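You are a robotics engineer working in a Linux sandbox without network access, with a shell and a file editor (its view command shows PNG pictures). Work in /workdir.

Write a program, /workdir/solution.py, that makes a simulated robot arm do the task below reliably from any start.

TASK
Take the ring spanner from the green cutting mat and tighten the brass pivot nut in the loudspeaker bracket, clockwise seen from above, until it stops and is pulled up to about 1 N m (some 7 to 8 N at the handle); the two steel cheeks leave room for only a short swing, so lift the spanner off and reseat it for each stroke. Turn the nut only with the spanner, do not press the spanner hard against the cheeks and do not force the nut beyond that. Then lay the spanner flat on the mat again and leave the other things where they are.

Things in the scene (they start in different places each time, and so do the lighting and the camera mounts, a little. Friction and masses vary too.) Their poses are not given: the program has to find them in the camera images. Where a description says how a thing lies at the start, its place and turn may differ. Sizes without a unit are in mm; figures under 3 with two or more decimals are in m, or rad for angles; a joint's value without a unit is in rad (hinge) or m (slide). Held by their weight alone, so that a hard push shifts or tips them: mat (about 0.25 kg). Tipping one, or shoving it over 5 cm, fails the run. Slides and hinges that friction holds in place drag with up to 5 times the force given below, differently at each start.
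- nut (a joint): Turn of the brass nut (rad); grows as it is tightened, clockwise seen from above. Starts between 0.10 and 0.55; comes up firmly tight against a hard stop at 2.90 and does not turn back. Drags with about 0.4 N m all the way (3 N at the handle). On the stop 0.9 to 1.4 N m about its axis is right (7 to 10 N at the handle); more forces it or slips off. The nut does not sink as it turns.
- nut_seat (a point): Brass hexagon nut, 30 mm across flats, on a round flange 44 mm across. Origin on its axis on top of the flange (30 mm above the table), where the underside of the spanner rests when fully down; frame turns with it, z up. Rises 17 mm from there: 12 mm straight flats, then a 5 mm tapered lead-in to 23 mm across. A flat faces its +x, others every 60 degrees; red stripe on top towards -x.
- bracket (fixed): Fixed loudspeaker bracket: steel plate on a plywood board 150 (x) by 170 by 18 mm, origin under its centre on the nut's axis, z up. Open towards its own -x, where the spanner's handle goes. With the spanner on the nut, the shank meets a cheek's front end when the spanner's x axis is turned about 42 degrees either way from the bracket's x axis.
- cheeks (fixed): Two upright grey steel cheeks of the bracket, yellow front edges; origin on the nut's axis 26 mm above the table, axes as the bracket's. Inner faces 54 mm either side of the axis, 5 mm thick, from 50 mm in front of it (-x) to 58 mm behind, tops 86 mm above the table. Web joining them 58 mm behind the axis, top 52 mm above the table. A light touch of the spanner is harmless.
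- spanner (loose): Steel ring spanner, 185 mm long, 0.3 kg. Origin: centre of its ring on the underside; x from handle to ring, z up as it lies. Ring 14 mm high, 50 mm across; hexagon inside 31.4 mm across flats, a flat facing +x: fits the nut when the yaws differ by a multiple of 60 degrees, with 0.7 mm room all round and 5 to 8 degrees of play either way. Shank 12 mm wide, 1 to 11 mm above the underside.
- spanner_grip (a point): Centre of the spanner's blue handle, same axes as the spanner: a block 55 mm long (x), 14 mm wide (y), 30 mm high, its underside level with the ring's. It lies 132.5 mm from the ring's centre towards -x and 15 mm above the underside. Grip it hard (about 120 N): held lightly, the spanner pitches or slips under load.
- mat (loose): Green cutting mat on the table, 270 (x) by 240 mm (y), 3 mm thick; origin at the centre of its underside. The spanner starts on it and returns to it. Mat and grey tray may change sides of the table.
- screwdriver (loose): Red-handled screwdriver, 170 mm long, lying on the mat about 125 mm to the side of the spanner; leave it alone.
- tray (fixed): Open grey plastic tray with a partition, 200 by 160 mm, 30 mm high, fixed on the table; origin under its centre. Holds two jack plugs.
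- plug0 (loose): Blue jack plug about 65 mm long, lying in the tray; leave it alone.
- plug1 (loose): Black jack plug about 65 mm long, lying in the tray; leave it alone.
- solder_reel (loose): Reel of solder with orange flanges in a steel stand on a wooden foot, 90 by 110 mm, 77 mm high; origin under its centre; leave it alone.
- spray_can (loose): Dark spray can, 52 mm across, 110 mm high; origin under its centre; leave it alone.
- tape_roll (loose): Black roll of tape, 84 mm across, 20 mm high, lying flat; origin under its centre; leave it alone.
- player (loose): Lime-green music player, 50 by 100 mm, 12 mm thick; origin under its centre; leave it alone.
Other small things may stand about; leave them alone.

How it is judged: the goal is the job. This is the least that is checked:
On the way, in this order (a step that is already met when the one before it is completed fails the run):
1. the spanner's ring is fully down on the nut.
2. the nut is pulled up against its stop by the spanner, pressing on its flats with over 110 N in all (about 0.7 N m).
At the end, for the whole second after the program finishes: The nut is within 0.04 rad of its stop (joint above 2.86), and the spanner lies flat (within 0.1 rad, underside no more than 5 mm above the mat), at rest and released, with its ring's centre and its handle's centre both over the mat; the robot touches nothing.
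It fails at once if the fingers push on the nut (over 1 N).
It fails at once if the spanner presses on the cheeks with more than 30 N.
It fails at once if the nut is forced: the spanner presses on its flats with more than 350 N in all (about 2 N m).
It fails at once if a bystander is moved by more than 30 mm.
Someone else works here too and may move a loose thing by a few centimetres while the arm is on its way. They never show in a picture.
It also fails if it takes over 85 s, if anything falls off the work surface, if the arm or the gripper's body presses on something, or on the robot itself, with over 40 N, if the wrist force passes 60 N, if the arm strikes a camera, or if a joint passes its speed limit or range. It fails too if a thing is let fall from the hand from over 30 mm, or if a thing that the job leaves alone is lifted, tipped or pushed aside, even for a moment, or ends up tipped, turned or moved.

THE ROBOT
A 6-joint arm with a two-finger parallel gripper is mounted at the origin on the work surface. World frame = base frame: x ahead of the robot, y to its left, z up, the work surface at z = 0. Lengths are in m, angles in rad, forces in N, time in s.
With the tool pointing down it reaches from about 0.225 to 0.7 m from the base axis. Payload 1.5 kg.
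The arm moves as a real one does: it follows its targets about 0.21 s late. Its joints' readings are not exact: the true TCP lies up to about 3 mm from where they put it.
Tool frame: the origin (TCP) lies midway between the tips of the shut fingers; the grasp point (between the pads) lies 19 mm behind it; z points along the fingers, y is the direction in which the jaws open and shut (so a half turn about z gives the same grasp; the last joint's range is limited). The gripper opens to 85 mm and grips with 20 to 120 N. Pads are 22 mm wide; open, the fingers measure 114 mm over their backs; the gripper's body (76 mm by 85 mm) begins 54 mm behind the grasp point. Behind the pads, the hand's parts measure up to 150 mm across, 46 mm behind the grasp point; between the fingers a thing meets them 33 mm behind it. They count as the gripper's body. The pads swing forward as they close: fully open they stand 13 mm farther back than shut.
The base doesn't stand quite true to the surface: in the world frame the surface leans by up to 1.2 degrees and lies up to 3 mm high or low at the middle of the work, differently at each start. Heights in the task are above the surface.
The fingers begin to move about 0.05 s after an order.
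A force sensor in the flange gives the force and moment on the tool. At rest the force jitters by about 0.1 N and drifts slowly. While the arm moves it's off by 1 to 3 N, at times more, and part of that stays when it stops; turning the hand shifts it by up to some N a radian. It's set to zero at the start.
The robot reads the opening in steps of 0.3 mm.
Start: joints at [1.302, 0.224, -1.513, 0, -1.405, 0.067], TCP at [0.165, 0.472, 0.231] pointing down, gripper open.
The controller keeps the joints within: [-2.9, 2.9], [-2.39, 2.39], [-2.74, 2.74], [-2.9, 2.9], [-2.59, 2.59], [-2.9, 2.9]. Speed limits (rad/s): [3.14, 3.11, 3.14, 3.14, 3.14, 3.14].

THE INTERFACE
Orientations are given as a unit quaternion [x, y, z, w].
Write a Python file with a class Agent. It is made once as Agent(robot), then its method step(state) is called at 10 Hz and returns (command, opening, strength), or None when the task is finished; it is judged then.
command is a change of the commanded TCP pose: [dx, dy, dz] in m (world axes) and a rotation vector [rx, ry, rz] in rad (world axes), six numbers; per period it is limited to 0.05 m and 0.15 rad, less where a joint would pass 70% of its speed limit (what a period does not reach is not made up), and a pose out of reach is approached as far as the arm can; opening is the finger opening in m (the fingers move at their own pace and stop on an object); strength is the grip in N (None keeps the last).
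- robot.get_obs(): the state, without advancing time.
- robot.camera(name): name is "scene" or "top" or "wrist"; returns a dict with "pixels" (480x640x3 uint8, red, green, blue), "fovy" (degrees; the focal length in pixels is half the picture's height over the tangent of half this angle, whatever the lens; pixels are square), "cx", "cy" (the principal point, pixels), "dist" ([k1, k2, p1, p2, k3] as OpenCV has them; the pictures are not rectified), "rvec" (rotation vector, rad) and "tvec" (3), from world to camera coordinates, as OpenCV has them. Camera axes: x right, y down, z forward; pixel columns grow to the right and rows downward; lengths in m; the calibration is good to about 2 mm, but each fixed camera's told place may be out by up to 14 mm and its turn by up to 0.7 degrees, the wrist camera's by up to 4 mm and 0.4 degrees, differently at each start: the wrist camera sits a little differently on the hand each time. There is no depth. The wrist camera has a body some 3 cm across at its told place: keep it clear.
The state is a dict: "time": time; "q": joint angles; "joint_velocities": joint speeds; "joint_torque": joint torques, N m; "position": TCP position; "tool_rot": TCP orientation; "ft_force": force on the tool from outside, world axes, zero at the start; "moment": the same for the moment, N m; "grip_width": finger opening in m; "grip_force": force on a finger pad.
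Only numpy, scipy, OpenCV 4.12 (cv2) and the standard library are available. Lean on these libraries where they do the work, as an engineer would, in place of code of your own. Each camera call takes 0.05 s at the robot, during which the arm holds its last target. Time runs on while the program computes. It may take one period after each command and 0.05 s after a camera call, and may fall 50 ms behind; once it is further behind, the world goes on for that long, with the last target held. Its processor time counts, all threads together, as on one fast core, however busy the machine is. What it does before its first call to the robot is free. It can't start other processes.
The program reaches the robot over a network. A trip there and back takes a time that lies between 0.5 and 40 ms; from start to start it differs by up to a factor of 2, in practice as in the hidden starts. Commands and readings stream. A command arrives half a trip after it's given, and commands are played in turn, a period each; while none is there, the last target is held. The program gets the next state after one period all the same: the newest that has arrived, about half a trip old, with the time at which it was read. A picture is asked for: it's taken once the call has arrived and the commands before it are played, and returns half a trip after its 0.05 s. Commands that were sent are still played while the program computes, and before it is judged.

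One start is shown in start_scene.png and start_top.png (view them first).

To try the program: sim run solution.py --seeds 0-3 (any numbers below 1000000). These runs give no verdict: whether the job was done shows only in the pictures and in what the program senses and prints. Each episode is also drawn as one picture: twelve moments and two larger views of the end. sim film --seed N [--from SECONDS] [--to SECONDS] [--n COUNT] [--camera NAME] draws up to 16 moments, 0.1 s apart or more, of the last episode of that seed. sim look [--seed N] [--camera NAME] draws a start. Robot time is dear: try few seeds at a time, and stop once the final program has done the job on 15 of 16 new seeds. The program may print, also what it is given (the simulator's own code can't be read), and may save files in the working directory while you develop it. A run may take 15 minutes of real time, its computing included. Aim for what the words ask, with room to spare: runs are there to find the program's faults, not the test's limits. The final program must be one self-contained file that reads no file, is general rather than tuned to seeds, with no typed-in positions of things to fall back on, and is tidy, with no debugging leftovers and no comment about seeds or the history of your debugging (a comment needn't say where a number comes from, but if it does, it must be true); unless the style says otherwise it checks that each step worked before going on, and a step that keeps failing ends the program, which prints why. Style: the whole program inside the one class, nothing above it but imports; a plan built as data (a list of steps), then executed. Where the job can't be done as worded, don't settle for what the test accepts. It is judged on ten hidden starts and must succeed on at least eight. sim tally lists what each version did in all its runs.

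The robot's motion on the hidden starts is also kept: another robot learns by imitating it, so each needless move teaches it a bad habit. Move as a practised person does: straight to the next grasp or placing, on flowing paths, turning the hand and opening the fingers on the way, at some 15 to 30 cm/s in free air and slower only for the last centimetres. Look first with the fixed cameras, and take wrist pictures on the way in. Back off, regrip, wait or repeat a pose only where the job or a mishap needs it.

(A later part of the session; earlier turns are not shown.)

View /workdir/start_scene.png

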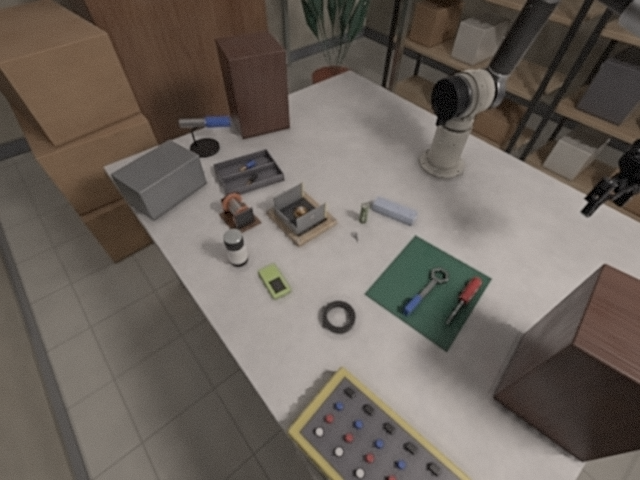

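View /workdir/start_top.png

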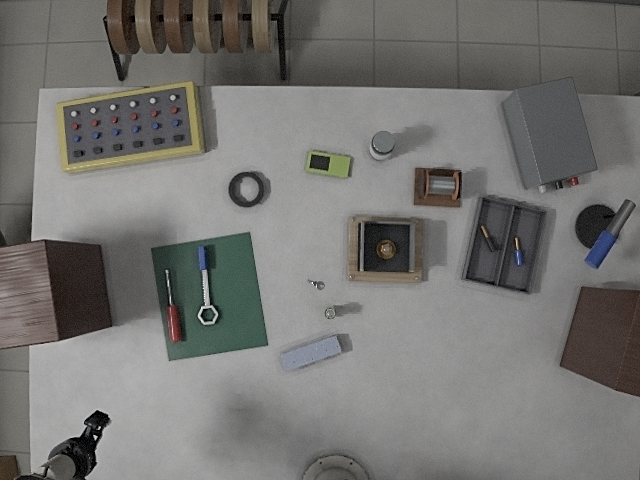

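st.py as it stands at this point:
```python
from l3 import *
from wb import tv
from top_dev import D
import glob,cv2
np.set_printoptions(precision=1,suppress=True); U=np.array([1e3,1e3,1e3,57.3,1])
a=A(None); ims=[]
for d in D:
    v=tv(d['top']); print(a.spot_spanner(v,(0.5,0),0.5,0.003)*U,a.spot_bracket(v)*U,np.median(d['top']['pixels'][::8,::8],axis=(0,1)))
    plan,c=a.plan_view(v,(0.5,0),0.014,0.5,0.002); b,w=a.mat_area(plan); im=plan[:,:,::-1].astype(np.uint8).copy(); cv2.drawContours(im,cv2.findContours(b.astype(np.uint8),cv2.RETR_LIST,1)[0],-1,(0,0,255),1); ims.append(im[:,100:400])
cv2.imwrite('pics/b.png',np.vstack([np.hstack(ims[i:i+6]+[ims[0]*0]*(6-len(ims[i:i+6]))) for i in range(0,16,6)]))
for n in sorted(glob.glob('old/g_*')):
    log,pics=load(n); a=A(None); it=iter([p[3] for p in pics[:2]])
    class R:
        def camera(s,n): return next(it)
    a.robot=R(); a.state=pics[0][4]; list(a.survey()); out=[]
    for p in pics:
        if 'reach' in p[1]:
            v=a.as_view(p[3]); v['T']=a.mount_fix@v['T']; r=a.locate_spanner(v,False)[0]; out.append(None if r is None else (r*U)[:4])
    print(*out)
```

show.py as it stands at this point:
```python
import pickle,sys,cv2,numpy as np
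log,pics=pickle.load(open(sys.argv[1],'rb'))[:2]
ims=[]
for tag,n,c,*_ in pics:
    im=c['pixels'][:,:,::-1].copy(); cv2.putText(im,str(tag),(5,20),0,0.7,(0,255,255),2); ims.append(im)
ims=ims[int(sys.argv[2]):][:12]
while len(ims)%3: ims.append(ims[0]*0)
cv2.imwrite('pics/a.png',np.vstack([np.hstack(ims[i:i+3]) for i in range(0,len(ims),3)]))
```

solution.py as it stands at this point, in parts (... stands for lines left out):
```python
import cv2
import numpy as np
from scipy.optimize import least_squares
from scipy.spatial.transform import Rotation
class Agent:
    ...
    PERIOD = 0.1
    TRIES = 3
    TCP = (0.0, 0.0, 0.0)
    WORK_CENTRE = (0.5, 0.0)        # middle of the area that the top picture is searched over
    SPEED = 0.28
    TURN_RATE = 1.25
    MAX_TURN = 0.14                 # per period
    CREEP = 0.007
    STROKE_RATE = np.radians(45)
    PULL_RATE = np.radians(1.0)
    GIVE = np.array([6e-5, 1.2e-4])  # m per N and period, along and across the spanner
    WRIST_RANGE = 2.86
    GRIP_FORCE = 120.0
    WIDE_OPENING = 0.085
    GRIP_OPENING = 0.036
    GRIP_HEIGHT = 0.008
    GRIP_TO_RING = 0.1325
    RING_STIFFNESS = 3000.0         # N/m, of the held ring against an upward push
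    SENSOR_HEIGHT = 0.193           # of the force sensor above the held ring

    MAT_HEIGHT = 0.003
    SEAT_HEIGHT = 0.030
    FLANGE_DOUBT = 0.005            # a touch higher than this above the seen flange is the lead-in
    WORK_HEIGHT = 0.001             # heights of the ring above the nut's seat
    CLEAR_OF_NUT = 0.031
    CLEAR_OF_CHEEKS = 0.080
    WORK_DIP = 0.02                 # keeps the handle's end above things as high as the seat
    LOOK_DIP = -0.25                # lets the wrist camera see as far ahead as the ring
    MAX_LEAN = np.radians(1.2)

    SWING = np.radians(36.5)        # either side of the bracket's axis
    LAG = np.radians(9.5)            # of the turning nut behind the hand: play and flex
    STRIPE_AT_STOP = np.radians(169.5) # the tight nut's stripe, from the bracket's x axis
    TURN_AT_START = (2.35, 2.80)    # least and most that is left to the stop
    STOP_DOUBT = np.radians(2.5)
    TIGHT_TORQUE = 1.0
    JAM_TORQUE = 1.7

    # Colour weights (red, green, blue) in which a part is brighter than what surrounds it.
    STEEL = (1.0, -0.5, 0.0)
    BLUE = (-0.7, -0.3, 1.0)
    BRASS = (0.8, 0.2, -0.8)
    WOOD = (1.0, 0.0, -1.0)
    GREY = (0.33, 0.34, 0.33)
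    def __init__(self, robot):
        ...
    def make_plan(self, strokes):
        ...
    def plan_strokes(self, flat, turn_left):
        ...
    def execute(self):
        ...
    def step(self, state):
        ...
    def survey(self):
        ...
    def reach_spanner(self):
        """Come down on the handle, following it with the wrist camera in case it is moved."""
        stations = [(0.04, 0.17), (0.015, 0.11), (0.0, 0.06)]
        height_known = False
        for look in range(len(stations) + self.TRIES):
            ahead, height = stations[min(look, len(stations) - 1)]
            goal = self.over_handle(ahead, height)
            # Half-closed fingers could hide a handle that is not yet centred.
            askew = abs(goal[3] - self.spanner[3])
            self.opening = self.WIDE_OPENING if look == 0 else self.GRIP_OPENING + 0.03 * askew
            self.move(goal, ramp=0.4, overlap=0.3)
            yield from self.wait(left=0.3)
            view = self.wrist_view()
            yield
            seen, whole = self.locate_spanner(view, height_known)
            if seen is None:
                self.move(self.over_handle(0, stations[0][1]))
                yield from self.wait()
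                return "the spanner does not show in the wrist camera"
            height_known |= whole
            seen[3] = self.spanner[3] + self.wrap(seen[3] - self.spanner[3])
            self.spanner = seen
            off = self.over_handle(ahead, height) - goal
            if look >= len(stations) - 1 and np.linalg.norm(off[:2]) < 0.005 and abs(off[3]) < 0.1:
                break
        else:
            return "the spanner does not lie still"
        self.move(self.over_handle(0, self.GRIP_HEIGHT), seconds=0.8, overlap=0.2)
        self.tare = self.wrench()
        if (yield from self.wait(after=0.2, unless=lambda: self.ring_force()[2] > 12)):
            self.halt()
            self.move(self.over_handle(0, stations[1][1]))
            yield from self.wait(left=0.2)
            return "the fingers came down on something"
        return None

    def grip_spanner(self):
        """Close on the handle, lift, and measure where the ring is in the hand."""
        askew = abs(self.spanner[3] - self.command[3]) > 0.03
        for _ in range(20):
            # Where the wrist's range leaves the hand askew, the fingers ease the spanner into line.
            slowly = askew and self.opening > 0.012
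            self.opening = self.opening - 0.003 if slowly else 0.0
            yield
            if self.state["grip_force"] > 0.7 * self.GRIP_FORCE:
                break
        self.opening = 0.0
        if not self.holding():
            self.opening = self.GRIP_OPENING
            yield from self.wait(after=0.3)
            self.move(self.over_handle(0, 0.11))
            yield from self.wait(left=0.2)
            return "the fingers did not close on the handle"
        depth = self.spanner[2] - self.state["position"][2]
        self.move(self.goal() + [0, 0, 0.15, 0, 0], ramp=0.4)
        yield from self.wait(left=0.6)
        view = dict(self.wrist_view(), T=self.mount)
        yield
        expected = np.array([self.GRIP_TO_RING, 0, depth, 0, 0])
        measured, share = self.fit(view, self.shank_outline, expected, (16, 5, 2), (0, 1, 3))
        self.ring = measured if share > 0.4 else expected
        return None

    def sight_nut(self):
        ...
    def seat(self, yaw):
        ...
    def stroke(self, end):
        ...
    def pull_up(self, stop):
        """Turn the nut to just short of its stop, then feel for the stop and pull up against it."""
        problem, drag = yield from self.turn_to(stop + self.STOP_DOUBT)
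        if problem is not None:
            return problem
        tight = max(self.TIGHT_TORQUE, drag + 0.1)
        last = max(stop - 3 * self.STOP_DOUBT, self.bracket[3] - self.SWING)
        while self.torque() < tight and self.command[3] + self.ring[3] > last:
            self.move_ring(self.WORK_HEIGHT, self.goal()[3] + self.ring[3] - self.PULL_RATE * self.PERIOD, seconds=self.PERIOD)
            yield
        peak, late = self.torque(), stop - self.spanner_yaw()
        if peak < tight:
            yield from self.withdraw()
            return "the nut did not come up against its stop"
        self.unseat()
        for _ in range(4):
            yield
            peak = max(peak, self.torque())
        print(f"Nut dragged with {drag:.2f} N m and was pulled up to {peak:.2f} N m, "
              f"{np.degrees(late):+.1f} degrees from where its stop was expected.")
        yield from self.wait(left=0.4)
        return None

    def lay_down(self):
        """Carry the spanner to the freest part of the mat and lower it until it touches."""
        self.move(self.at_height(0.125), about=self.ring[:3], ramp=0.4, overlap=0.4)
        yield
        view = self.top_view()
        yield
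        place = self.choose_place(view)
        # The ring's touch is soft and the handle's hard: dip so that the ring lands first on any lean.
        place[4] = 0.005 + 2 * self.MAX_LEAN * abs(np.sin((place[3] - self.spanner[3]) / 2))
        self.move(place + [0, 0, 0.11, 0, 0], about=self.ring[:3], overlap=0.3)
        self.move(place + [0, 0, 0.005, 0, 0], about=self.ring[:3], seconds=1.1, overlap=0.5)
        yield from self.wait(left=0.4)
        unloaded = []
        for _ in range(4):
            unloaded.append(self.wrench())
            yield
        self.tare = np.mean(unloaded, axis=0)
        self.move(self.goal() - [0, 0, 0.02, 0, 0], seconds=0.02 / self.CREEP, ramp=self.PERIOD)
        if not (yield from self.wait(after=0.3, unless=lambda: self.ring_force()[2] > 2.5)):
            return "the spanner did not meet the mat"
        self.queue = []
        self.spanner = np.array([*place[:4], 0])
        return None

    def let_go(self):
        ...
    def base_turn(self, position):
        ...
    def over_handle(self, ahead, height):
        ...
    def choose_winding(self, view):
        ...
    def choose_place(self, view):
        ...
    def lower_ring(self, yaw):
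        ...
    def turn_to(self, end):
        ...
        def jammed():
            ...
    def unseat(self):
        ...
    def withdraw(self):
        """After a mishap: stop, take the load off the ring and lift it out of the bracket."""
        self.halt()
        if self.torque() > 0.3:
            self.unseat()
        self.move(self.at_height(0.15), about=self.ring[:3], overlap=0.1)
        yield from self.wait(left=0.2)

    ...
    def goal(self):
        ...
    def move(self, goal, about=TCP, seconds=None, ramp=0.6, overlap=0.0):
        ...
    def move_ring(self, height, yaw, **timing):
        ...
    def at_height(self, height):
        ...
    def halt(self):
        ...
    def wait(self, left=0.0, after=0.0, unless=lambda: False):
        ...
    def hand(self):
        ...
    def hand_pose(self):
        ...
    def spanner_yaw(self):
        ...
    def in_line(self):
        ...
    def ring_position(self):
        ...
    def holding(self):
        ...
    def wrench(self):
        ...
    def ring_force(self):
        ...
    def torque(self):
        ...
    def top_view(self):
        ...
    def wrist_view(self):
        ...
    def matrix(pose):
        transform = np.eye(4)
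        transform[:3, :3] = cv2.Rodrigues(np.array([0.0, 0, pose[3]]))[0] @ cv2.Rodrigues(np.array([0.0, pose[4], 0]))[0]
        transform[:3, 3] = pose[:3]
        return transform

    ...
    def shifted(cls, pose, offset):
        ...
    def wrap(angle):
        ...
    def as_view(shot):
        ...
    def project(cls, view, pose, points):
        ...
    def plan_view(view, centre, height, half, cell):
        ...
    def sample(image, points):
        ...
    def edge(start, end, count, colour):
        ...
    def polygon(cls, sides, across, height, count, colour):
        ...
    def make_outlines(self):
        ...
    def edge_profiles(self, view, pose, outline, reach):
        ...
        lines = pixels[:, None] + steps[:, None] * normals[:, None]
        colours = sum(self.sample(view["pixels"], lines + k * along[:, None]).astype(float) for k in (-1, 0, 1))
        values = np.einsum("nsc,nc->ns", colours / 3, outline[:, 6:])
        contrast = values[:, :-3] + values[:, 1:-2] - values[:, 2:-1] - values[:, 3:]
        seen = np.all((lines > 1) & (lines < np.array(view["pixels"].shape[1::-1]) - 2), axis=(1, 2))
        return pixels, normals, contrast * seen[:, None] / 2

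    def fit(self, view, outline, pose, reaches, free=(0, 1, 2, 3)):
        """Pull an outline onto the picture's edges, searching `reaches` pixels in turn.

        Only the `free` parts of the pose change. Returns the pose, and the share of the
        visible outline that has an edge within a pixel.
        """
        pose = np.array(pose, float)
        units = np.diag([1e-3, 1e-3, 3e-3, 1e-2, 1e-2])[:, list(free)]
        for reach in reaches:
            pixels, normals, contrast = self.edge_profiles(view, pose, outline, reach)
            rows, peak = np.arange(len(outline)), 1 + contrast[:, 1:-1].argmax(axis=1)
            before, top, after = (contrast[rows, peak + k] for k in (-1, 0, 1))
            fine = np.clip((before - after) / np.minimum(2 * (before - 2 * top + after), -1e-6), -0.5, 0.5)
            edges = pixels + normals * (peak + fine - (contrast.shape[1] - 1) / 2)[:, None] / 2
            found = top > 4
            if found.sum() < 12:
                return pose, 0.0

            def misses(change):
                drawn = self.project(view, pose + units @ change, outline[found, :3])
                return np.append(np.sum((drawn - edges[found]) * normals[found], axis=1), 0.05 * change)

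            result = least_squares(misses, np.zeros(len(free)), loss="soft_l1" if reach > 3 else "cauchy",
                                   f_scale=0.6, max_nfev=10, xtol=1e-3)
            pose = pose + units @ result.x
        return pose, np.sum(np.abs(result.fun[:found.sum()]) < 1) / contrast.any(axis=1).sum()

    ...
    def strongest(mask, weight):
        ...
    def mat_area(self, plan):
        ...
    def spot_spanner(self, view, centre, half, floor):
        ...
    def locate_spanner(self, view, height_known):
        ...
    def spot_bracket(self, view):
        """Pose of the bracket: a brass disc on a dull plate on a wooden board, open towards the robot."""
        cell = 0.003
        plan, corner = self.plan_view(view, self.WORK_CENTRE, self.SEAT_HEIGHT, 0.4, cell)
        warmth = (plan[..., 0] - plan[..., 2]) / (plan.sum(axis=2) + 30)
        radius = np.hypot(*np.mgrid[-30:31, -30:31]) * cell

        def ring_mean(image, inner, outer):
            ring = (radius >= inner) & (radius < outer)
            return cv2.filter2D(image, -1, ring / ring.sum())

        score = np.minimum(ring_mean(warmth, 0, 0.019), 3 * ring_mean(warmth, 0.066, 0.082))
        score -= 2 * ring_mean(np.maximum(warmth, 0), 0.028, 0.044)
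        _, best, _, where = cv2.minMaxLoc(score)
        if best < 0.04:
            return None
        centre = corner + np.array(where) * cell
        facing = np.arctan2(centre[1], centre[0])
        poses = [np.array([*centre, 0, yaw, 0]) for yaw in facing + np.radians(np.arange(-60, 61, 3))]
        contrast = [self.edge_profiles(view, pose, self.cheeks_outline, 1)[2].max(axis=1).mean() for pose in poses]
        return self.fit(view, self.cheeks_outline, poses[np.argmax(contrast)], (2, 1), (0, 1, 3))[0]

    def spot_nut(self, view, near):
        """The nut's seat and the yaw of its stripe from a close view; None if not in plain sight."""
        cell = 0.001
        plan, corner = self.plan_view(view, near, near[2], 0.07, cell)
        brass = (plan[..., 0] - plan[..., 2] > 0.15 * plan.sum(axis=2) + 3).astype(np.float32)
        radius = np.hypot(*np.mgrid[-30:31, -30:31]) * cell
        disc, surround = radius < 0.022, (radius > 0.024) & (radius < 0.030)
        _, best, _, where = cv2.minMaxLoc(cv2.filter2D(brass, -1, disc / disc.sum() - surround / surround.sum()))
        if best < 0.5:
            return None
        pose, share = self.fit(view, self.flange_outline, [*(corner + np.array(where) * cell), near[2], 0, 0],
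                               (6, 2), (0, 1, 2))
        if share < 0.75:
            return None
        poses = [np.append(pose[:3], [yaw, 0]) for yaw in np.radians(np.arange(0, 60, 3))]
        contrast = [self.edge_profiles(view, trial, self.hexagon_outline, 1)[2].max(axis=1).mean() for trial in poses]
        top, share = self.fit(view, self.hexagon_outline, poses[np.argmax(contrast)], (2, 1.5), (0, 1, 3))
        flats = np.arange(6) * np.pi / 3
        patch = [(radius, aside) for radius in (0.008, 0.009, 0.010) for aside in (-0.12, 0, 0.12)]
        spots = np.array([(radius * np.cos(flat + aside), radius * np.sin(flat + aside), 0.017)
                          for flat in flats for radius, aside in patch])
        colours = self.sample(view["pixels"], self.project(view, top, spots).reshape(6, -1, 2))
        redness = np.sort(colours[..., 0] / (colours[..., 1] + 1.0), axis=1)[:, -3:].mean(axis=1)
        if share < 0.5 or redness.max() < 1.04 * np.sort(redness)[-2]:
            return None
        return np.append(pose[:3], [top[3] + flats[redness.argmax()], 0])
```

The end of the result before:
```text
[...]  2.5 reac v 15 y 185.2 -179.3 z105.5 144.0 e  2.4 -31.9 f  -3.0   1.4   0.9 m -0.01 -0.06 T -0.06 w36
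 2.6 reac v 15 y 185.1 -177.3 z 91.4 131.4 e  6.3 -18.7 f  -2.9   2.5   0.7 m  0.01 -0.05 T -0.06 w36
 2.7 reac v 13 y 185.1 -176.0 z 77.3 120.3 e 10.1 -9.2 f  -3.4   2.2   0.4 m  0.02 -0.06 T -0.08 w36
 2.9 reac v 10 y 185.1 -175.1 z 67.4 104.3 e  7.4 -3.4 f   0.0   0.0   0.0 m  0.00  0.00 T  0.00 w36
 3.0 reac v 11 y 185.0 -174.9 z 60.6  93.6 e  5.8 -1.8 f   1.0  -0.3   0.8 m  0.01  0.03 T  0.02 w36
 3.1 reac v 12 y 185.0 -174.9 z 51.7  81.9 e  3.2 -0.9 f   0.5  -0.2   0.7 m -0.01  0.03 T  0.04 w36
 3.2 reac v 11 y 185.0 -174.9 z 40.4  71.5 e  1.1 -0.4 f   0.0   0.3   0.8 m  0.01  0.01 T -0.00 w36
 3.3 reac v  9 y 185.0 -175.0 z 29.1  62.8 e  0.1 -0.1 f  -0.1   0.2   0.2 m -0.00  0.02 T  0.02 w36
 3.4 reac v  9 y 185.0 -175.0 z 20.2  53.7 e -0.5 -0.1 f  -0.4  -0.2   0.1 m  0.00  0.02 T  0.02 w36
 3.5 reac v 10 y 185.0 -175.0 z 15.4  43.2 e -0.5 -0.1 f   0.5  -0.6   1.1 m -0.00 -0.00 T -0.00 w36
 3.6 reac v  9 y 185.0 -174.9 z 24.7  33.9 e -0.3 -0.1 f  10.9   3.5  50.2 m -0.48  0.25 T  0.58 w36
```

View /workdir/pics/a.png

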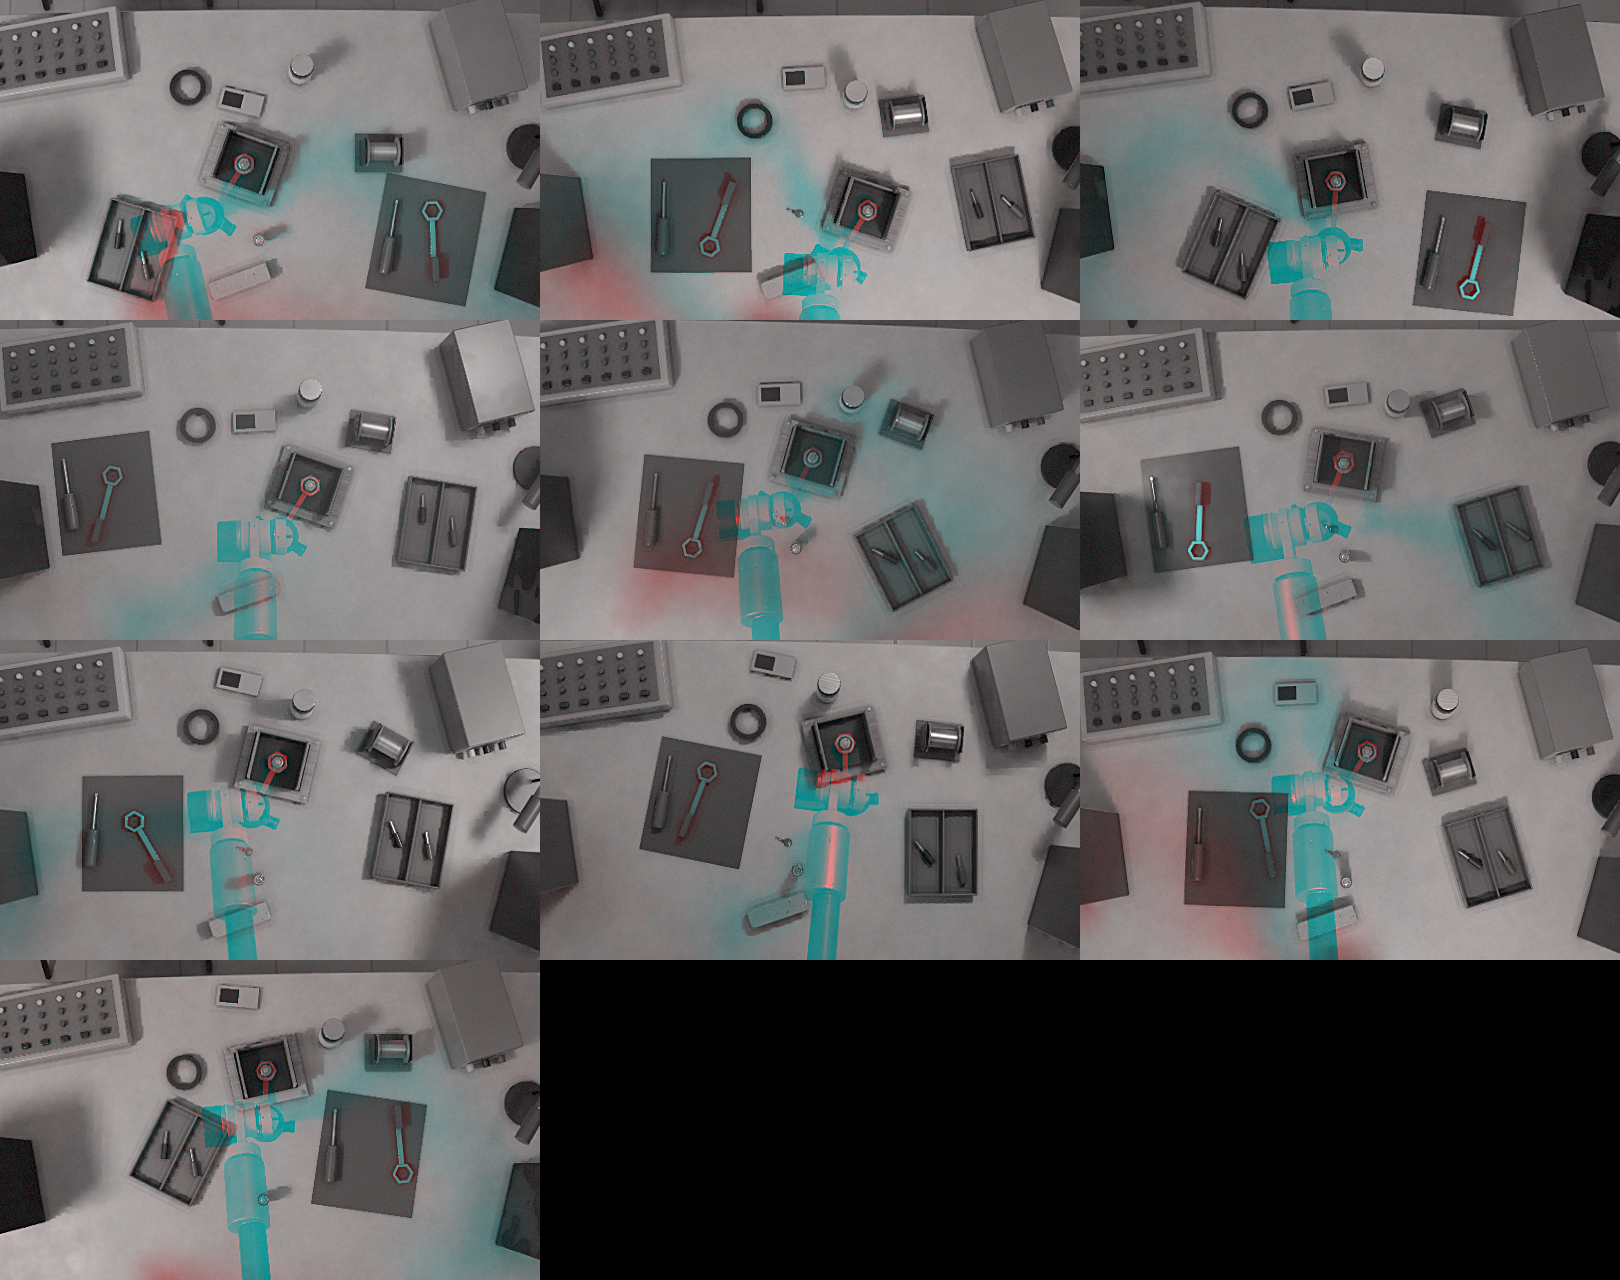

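```bash
cd /workdir && python3 - <<'E'
s=open('solution.py').read()
def r(a,b):
    global s
    assert s.count(a)==1,a
    s=s.replace(a,b)
r("(0.015, 0.11), (0.0, 0.06)]","(0.015, 0.105), (0.0, 0.05)]")
r("np.radians(169.5) # the","np.radians(169.5)  # the")
r('''            self.move_ring(self.WORK_HEIGHT, self.goal()[3] + self.ring[3] - self.PULL_RATE * self.PERIOD, seconds=self.PERIOD)
''','''            yaw = self.goal()[3] + self.ring[3] - self.PULL_RATE * self.PERIOD
            self.move_ring(self.WORK_HEIGHT, yaw, seconds=self.PERIOD)
''')
r('''        transform[:3, :3] = cv2.Rodrigues(np.array([0.0, 0, pose[3]]))[0] @ cv2.Rodrigues(np.array([0.0, pose[4], 0]))[0]
''','''        yaw, dip = np.array([[0.0, 0, pose[3]], [0, pose[4], 0]])
        transform[:3, :3] = cv2.Rodrigues(yaw)[0] @ cv2.Rodrigues(dip)[0]
''')
open('solution.py','w').write(s)
E
awk 'length>116{print FILENAME": "FNR": "length}' solution.py; python3 -m pyflakes solution.py 2>&1 | head; python3 st.py | head -2; sim run solution.py --seeds 100-103
```

```text
solution.py: 806: 118
[ 426.5 -277.2    3.   168.     0. ] [579.6  12.5   0.  -16.6   0. ] [110. 108. 106.]
[ 572.5 -345.     3.   -40.     0. ] [523.  -13.    0.    3.1   0. ] [120. 118. 114.]
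seed 100: ran (37.86 s)
  peaks (forces smoothed over 0.04 s; joint_speed as a share of its limit): {'wrist_N': 16.69, 'joint_speed': 0.45}
  printed:
    Nut dragged with 0.65 N m and was pulled up to 1.26 N m, -0.6 degrees from where its stop was expected.
    Done: the nut is tight and the spanner is back on the mat.
seed 101: ran (39.18 s)
  peaks (forces smoothed over 0.04 s; joint_speed as a share of its limit): {'wrist_N': 27.64, 'joint_speed': 0.43}
  printed:
    Nut dragged with 0.56 N m and was pulled up to 1.04 N m, -1.6 degrees from where its stop was expected.
    Done: the nut is tight and the spanner is back on the mat.
seed 102: ran (33.7 s)
  peaks (forces smoothed over 0.04 s; joint_speed as a share of its limit): {'wrist_N': 18.69, 'joint_speed': 0.44}
  printed:
    Nut dragged with 0.97 N m and was pulled up to 1.09 N m, -0.5 degrees from where its stop was expected.
    Done: the nut is tight and the spanner is back on the mat.
seed 103: ran (35.28 s)
  peaks (forces smoothed over 0.04 s; joint_speed as a share of its limit): {'wrist_N': 14.67, 'joint_speed': 0.6}
  printed:
    Nut dragged with 0.92 N m and was pulled up to 1.15 N m, -1.1 degrees from where its stop was expected.
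    Done: the nut is tight and the spanner is back on the mat.
seed 100 drawn, picture: /workdir/pics/film_54_100.png
seed 101 drawn, picture: /workdir/pics/film_54_101.png
seed 102 drawn, picture: /workdir/pics/film_54_102.png
seed 103 drawn, picture: /workdir/pics/film_54_103.png
4 run
```

```bash
cd /workdir && cat > ends.py <<'E'
import cv2,sys,glob,numpy as np
ims=[]
for s in sys.argv[1:]:
    f=sorted(glob.glob(f'pics/film_*_{s}.png'),key=lambda n:int(n.split('_')[1]))
    f=[x for x in f if cv2.imread(x).shape[:2]==(1125,1200)][-1]
    im=cv2.imread(f); a=cv2.resize(im[:225,:300],(600,450)); b=cv2.resize(im[450:675,900:],(600,450))
    row=np.hstack([a[:,60:540],b[:,60:540],im[675:,60:540],im[675:,600:]]); cv2.putText(row,s,(10,40),0,1,(0,255,255),2); ims.append(row)
cv2.imwrite('pics/a.png',np.vstack(ims))
E
python3 ends.py 100 101 102 103
```

View /workdir/pics/a.png

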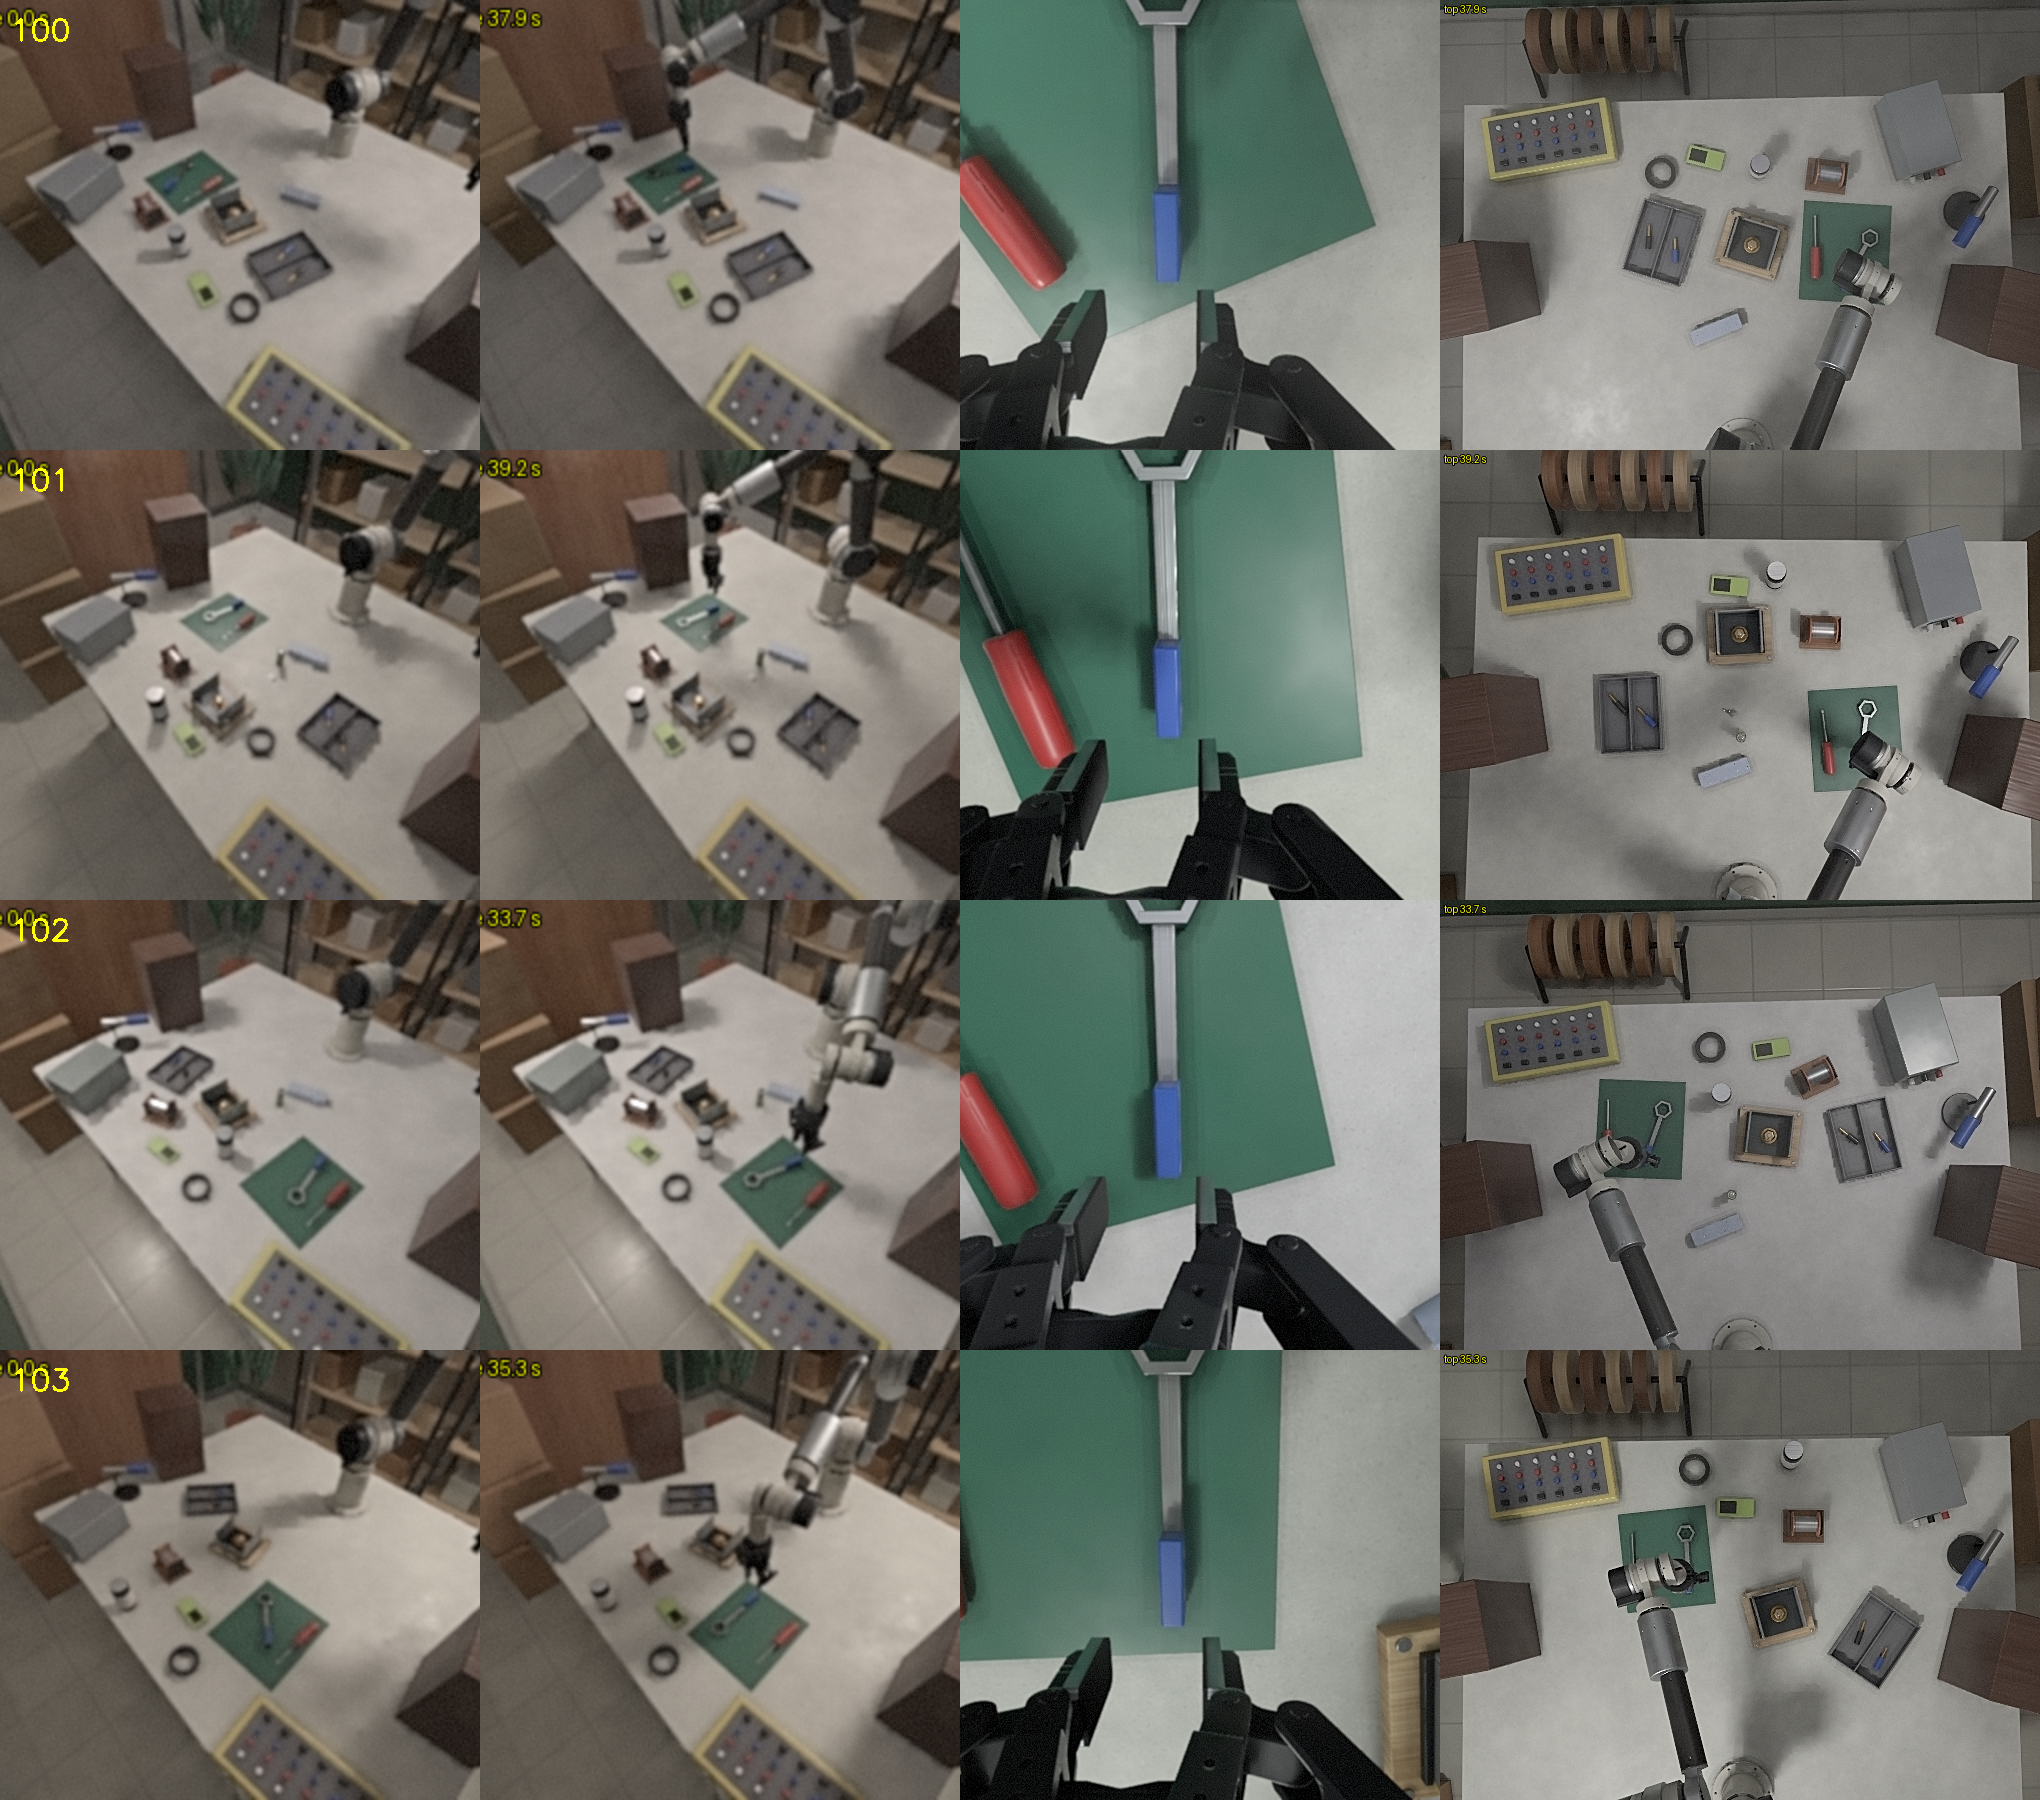

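```bash
cd /workdir && python3 - <<'E'
s=open('solution.py').read()
def r(a,b):
    global s
    assert s.count(a)==1,a
    s=s.replace(a,b)
r("    MAT_HEIGHT = 0.003\n","    CARRY_HEIGHT = 0.145            # clears the tallest loose thing, the spray can\n    MAT_HEIGHT = 0.003\n")
r("self.at_height(0.125)","self.at_height(self.CARRY_HEIGHT)")
r("self.at_height(0.15)","self.at_height(self.CARRY_HEIGHT)")
r("self.goal() + [0, 0, 0.15, 0, 0], ramp","self.goal() + [0, 0, self.CARRY_HEIGHT + 0.005, 0, 0], ramp")
r("place + [0, 0, 0.11, 0, 0]","place + [0, 0, self.CARRY_HEIGHT, 0, 0]")
r("seconds=1.1, overlap=0.5)","seconds=1.3, overlap=0.5)")
r("self.CARRY_HEIGHT + 0.005","self.CARRY_HEIGHT")
r("CARRY_HEIGHT = 0.145 ","CARRY_HEIGHT = 0.150 ")
r('''        contrast = [self.edge_profiles(view, trial, self.hexagon_outline, 1)[2].max(axis=1).mean() for trial in poses]
        top, share = self.fit(view, self.hexagon_outline, poses[np.argmax(contrast)], (2, 1.5), (0, 1, 3))
''','''        top = self.best_match(view, self.hexagon_outline, poses)
        top, share = self.fit(view, self.hexagon_outline, top, (2, 1.5), (0, 1, 3))
''')
r('''        contrast = [self.edge_profiles(view, pose, self.cheeks_outline, 1)[2].max(axis=1).mean() for pose in poses]
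        return self.fit(view, self.cheeks_outline, poses[np.argmax(contrast)], (2, 1), (0, 1, 3))[0]
''','''        rough = self.best_match(view, self.cheeks_outline, poses)
        return self.fit(view, self.cheeks_outline, rough, (2, 1), (0, 1, 3))[0]
''')
r('''    def fit(self, view''','''    def best_match(self, view, outline, poses):
        """The pose, of several, in which an outline lies on the strongest edges."""
        return max(poses, key=lambda pose: self.edge_profiles(view, pose, outline, 1)[2].max(axis=1).mean())

    def fit(self, view''')
open('solution.py','w').write(s)
E
python3 st.py | head -2; sim run solution.py --seeds 104-107 && python3 ends.py 104 105 106 107
```

View /workdir/pics/a.png

```text
[ 426.5 -277.2    3.   168.     0. ] [579.6  12.5   0.  -16.6   0. ] [110. 108. 106.]
[ 572.5 -345.     3.   -40.     0. ] [523.  -13.    0.    3.1   0. ] [120. 118. 114.]
seed 104: ran (37.46 s)
  peaks (forces smoothed over 0.04 s; joint_speed as a share of its limit): {'wrist_N': 24.57, 'joint_speed': 0.42}
  printed:
    Nut dragged with 0.52 N m and was pulled up to 1.06 N m, -0.3 degrees from where its stop was expected.
    Done: the nut is tight and the spanner is back on the mat.
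seed 105: ran (35.58 s)
  peaks (forces smoothed over 0.04 s; joint_speed as a share of its limit): {'wrist_N': 15.56, 'joint_speed': 0.54}
  printed:
    Nut dragged with 1.02 N m and was pulled up to 1.23 N m, -1.4 degrees from where its stop was expected.
    Done: the nut is tight and the spanner is back on the mat.
seed 106: ran (36.38 s)
  peaks (forces smoothed over 0.04 s; joint_speed as a share of its limit): {'wrist_N': 18.61, 'joint_speed': 0.46}
  printed:
    Nut dragged with 0.55 N m and was pulled up to 1.01 N m, -0.6 degrees from where its stop was expected.
    Done: the nut is tight and the spanner is back on the mat.
seed 107: ran (37.68 s)
  peaks (forces smoothed over 0.04 s; joint_speed as a share of its limit): {'wrist_N': 18.04, 'joint_speed': 0.44}
  printed:
    Nut dragged with 0.95 N m and was pulled up to 1.10 N m, -0.7 degrees from where its stop was expected.
    Done: the nut is tight and the spanner is back on the mat.
seed 104 drawn, picture: /workdir/pics/film_58_104.png
seed 105 drawn, picture: /workdir/pics/film_58_105.png
seed 106 drawn, picture: /workdir/pics/film_58_106.png
seed 107 drawn, picture: /workdir/pics/film_58_107.png
4 run
```

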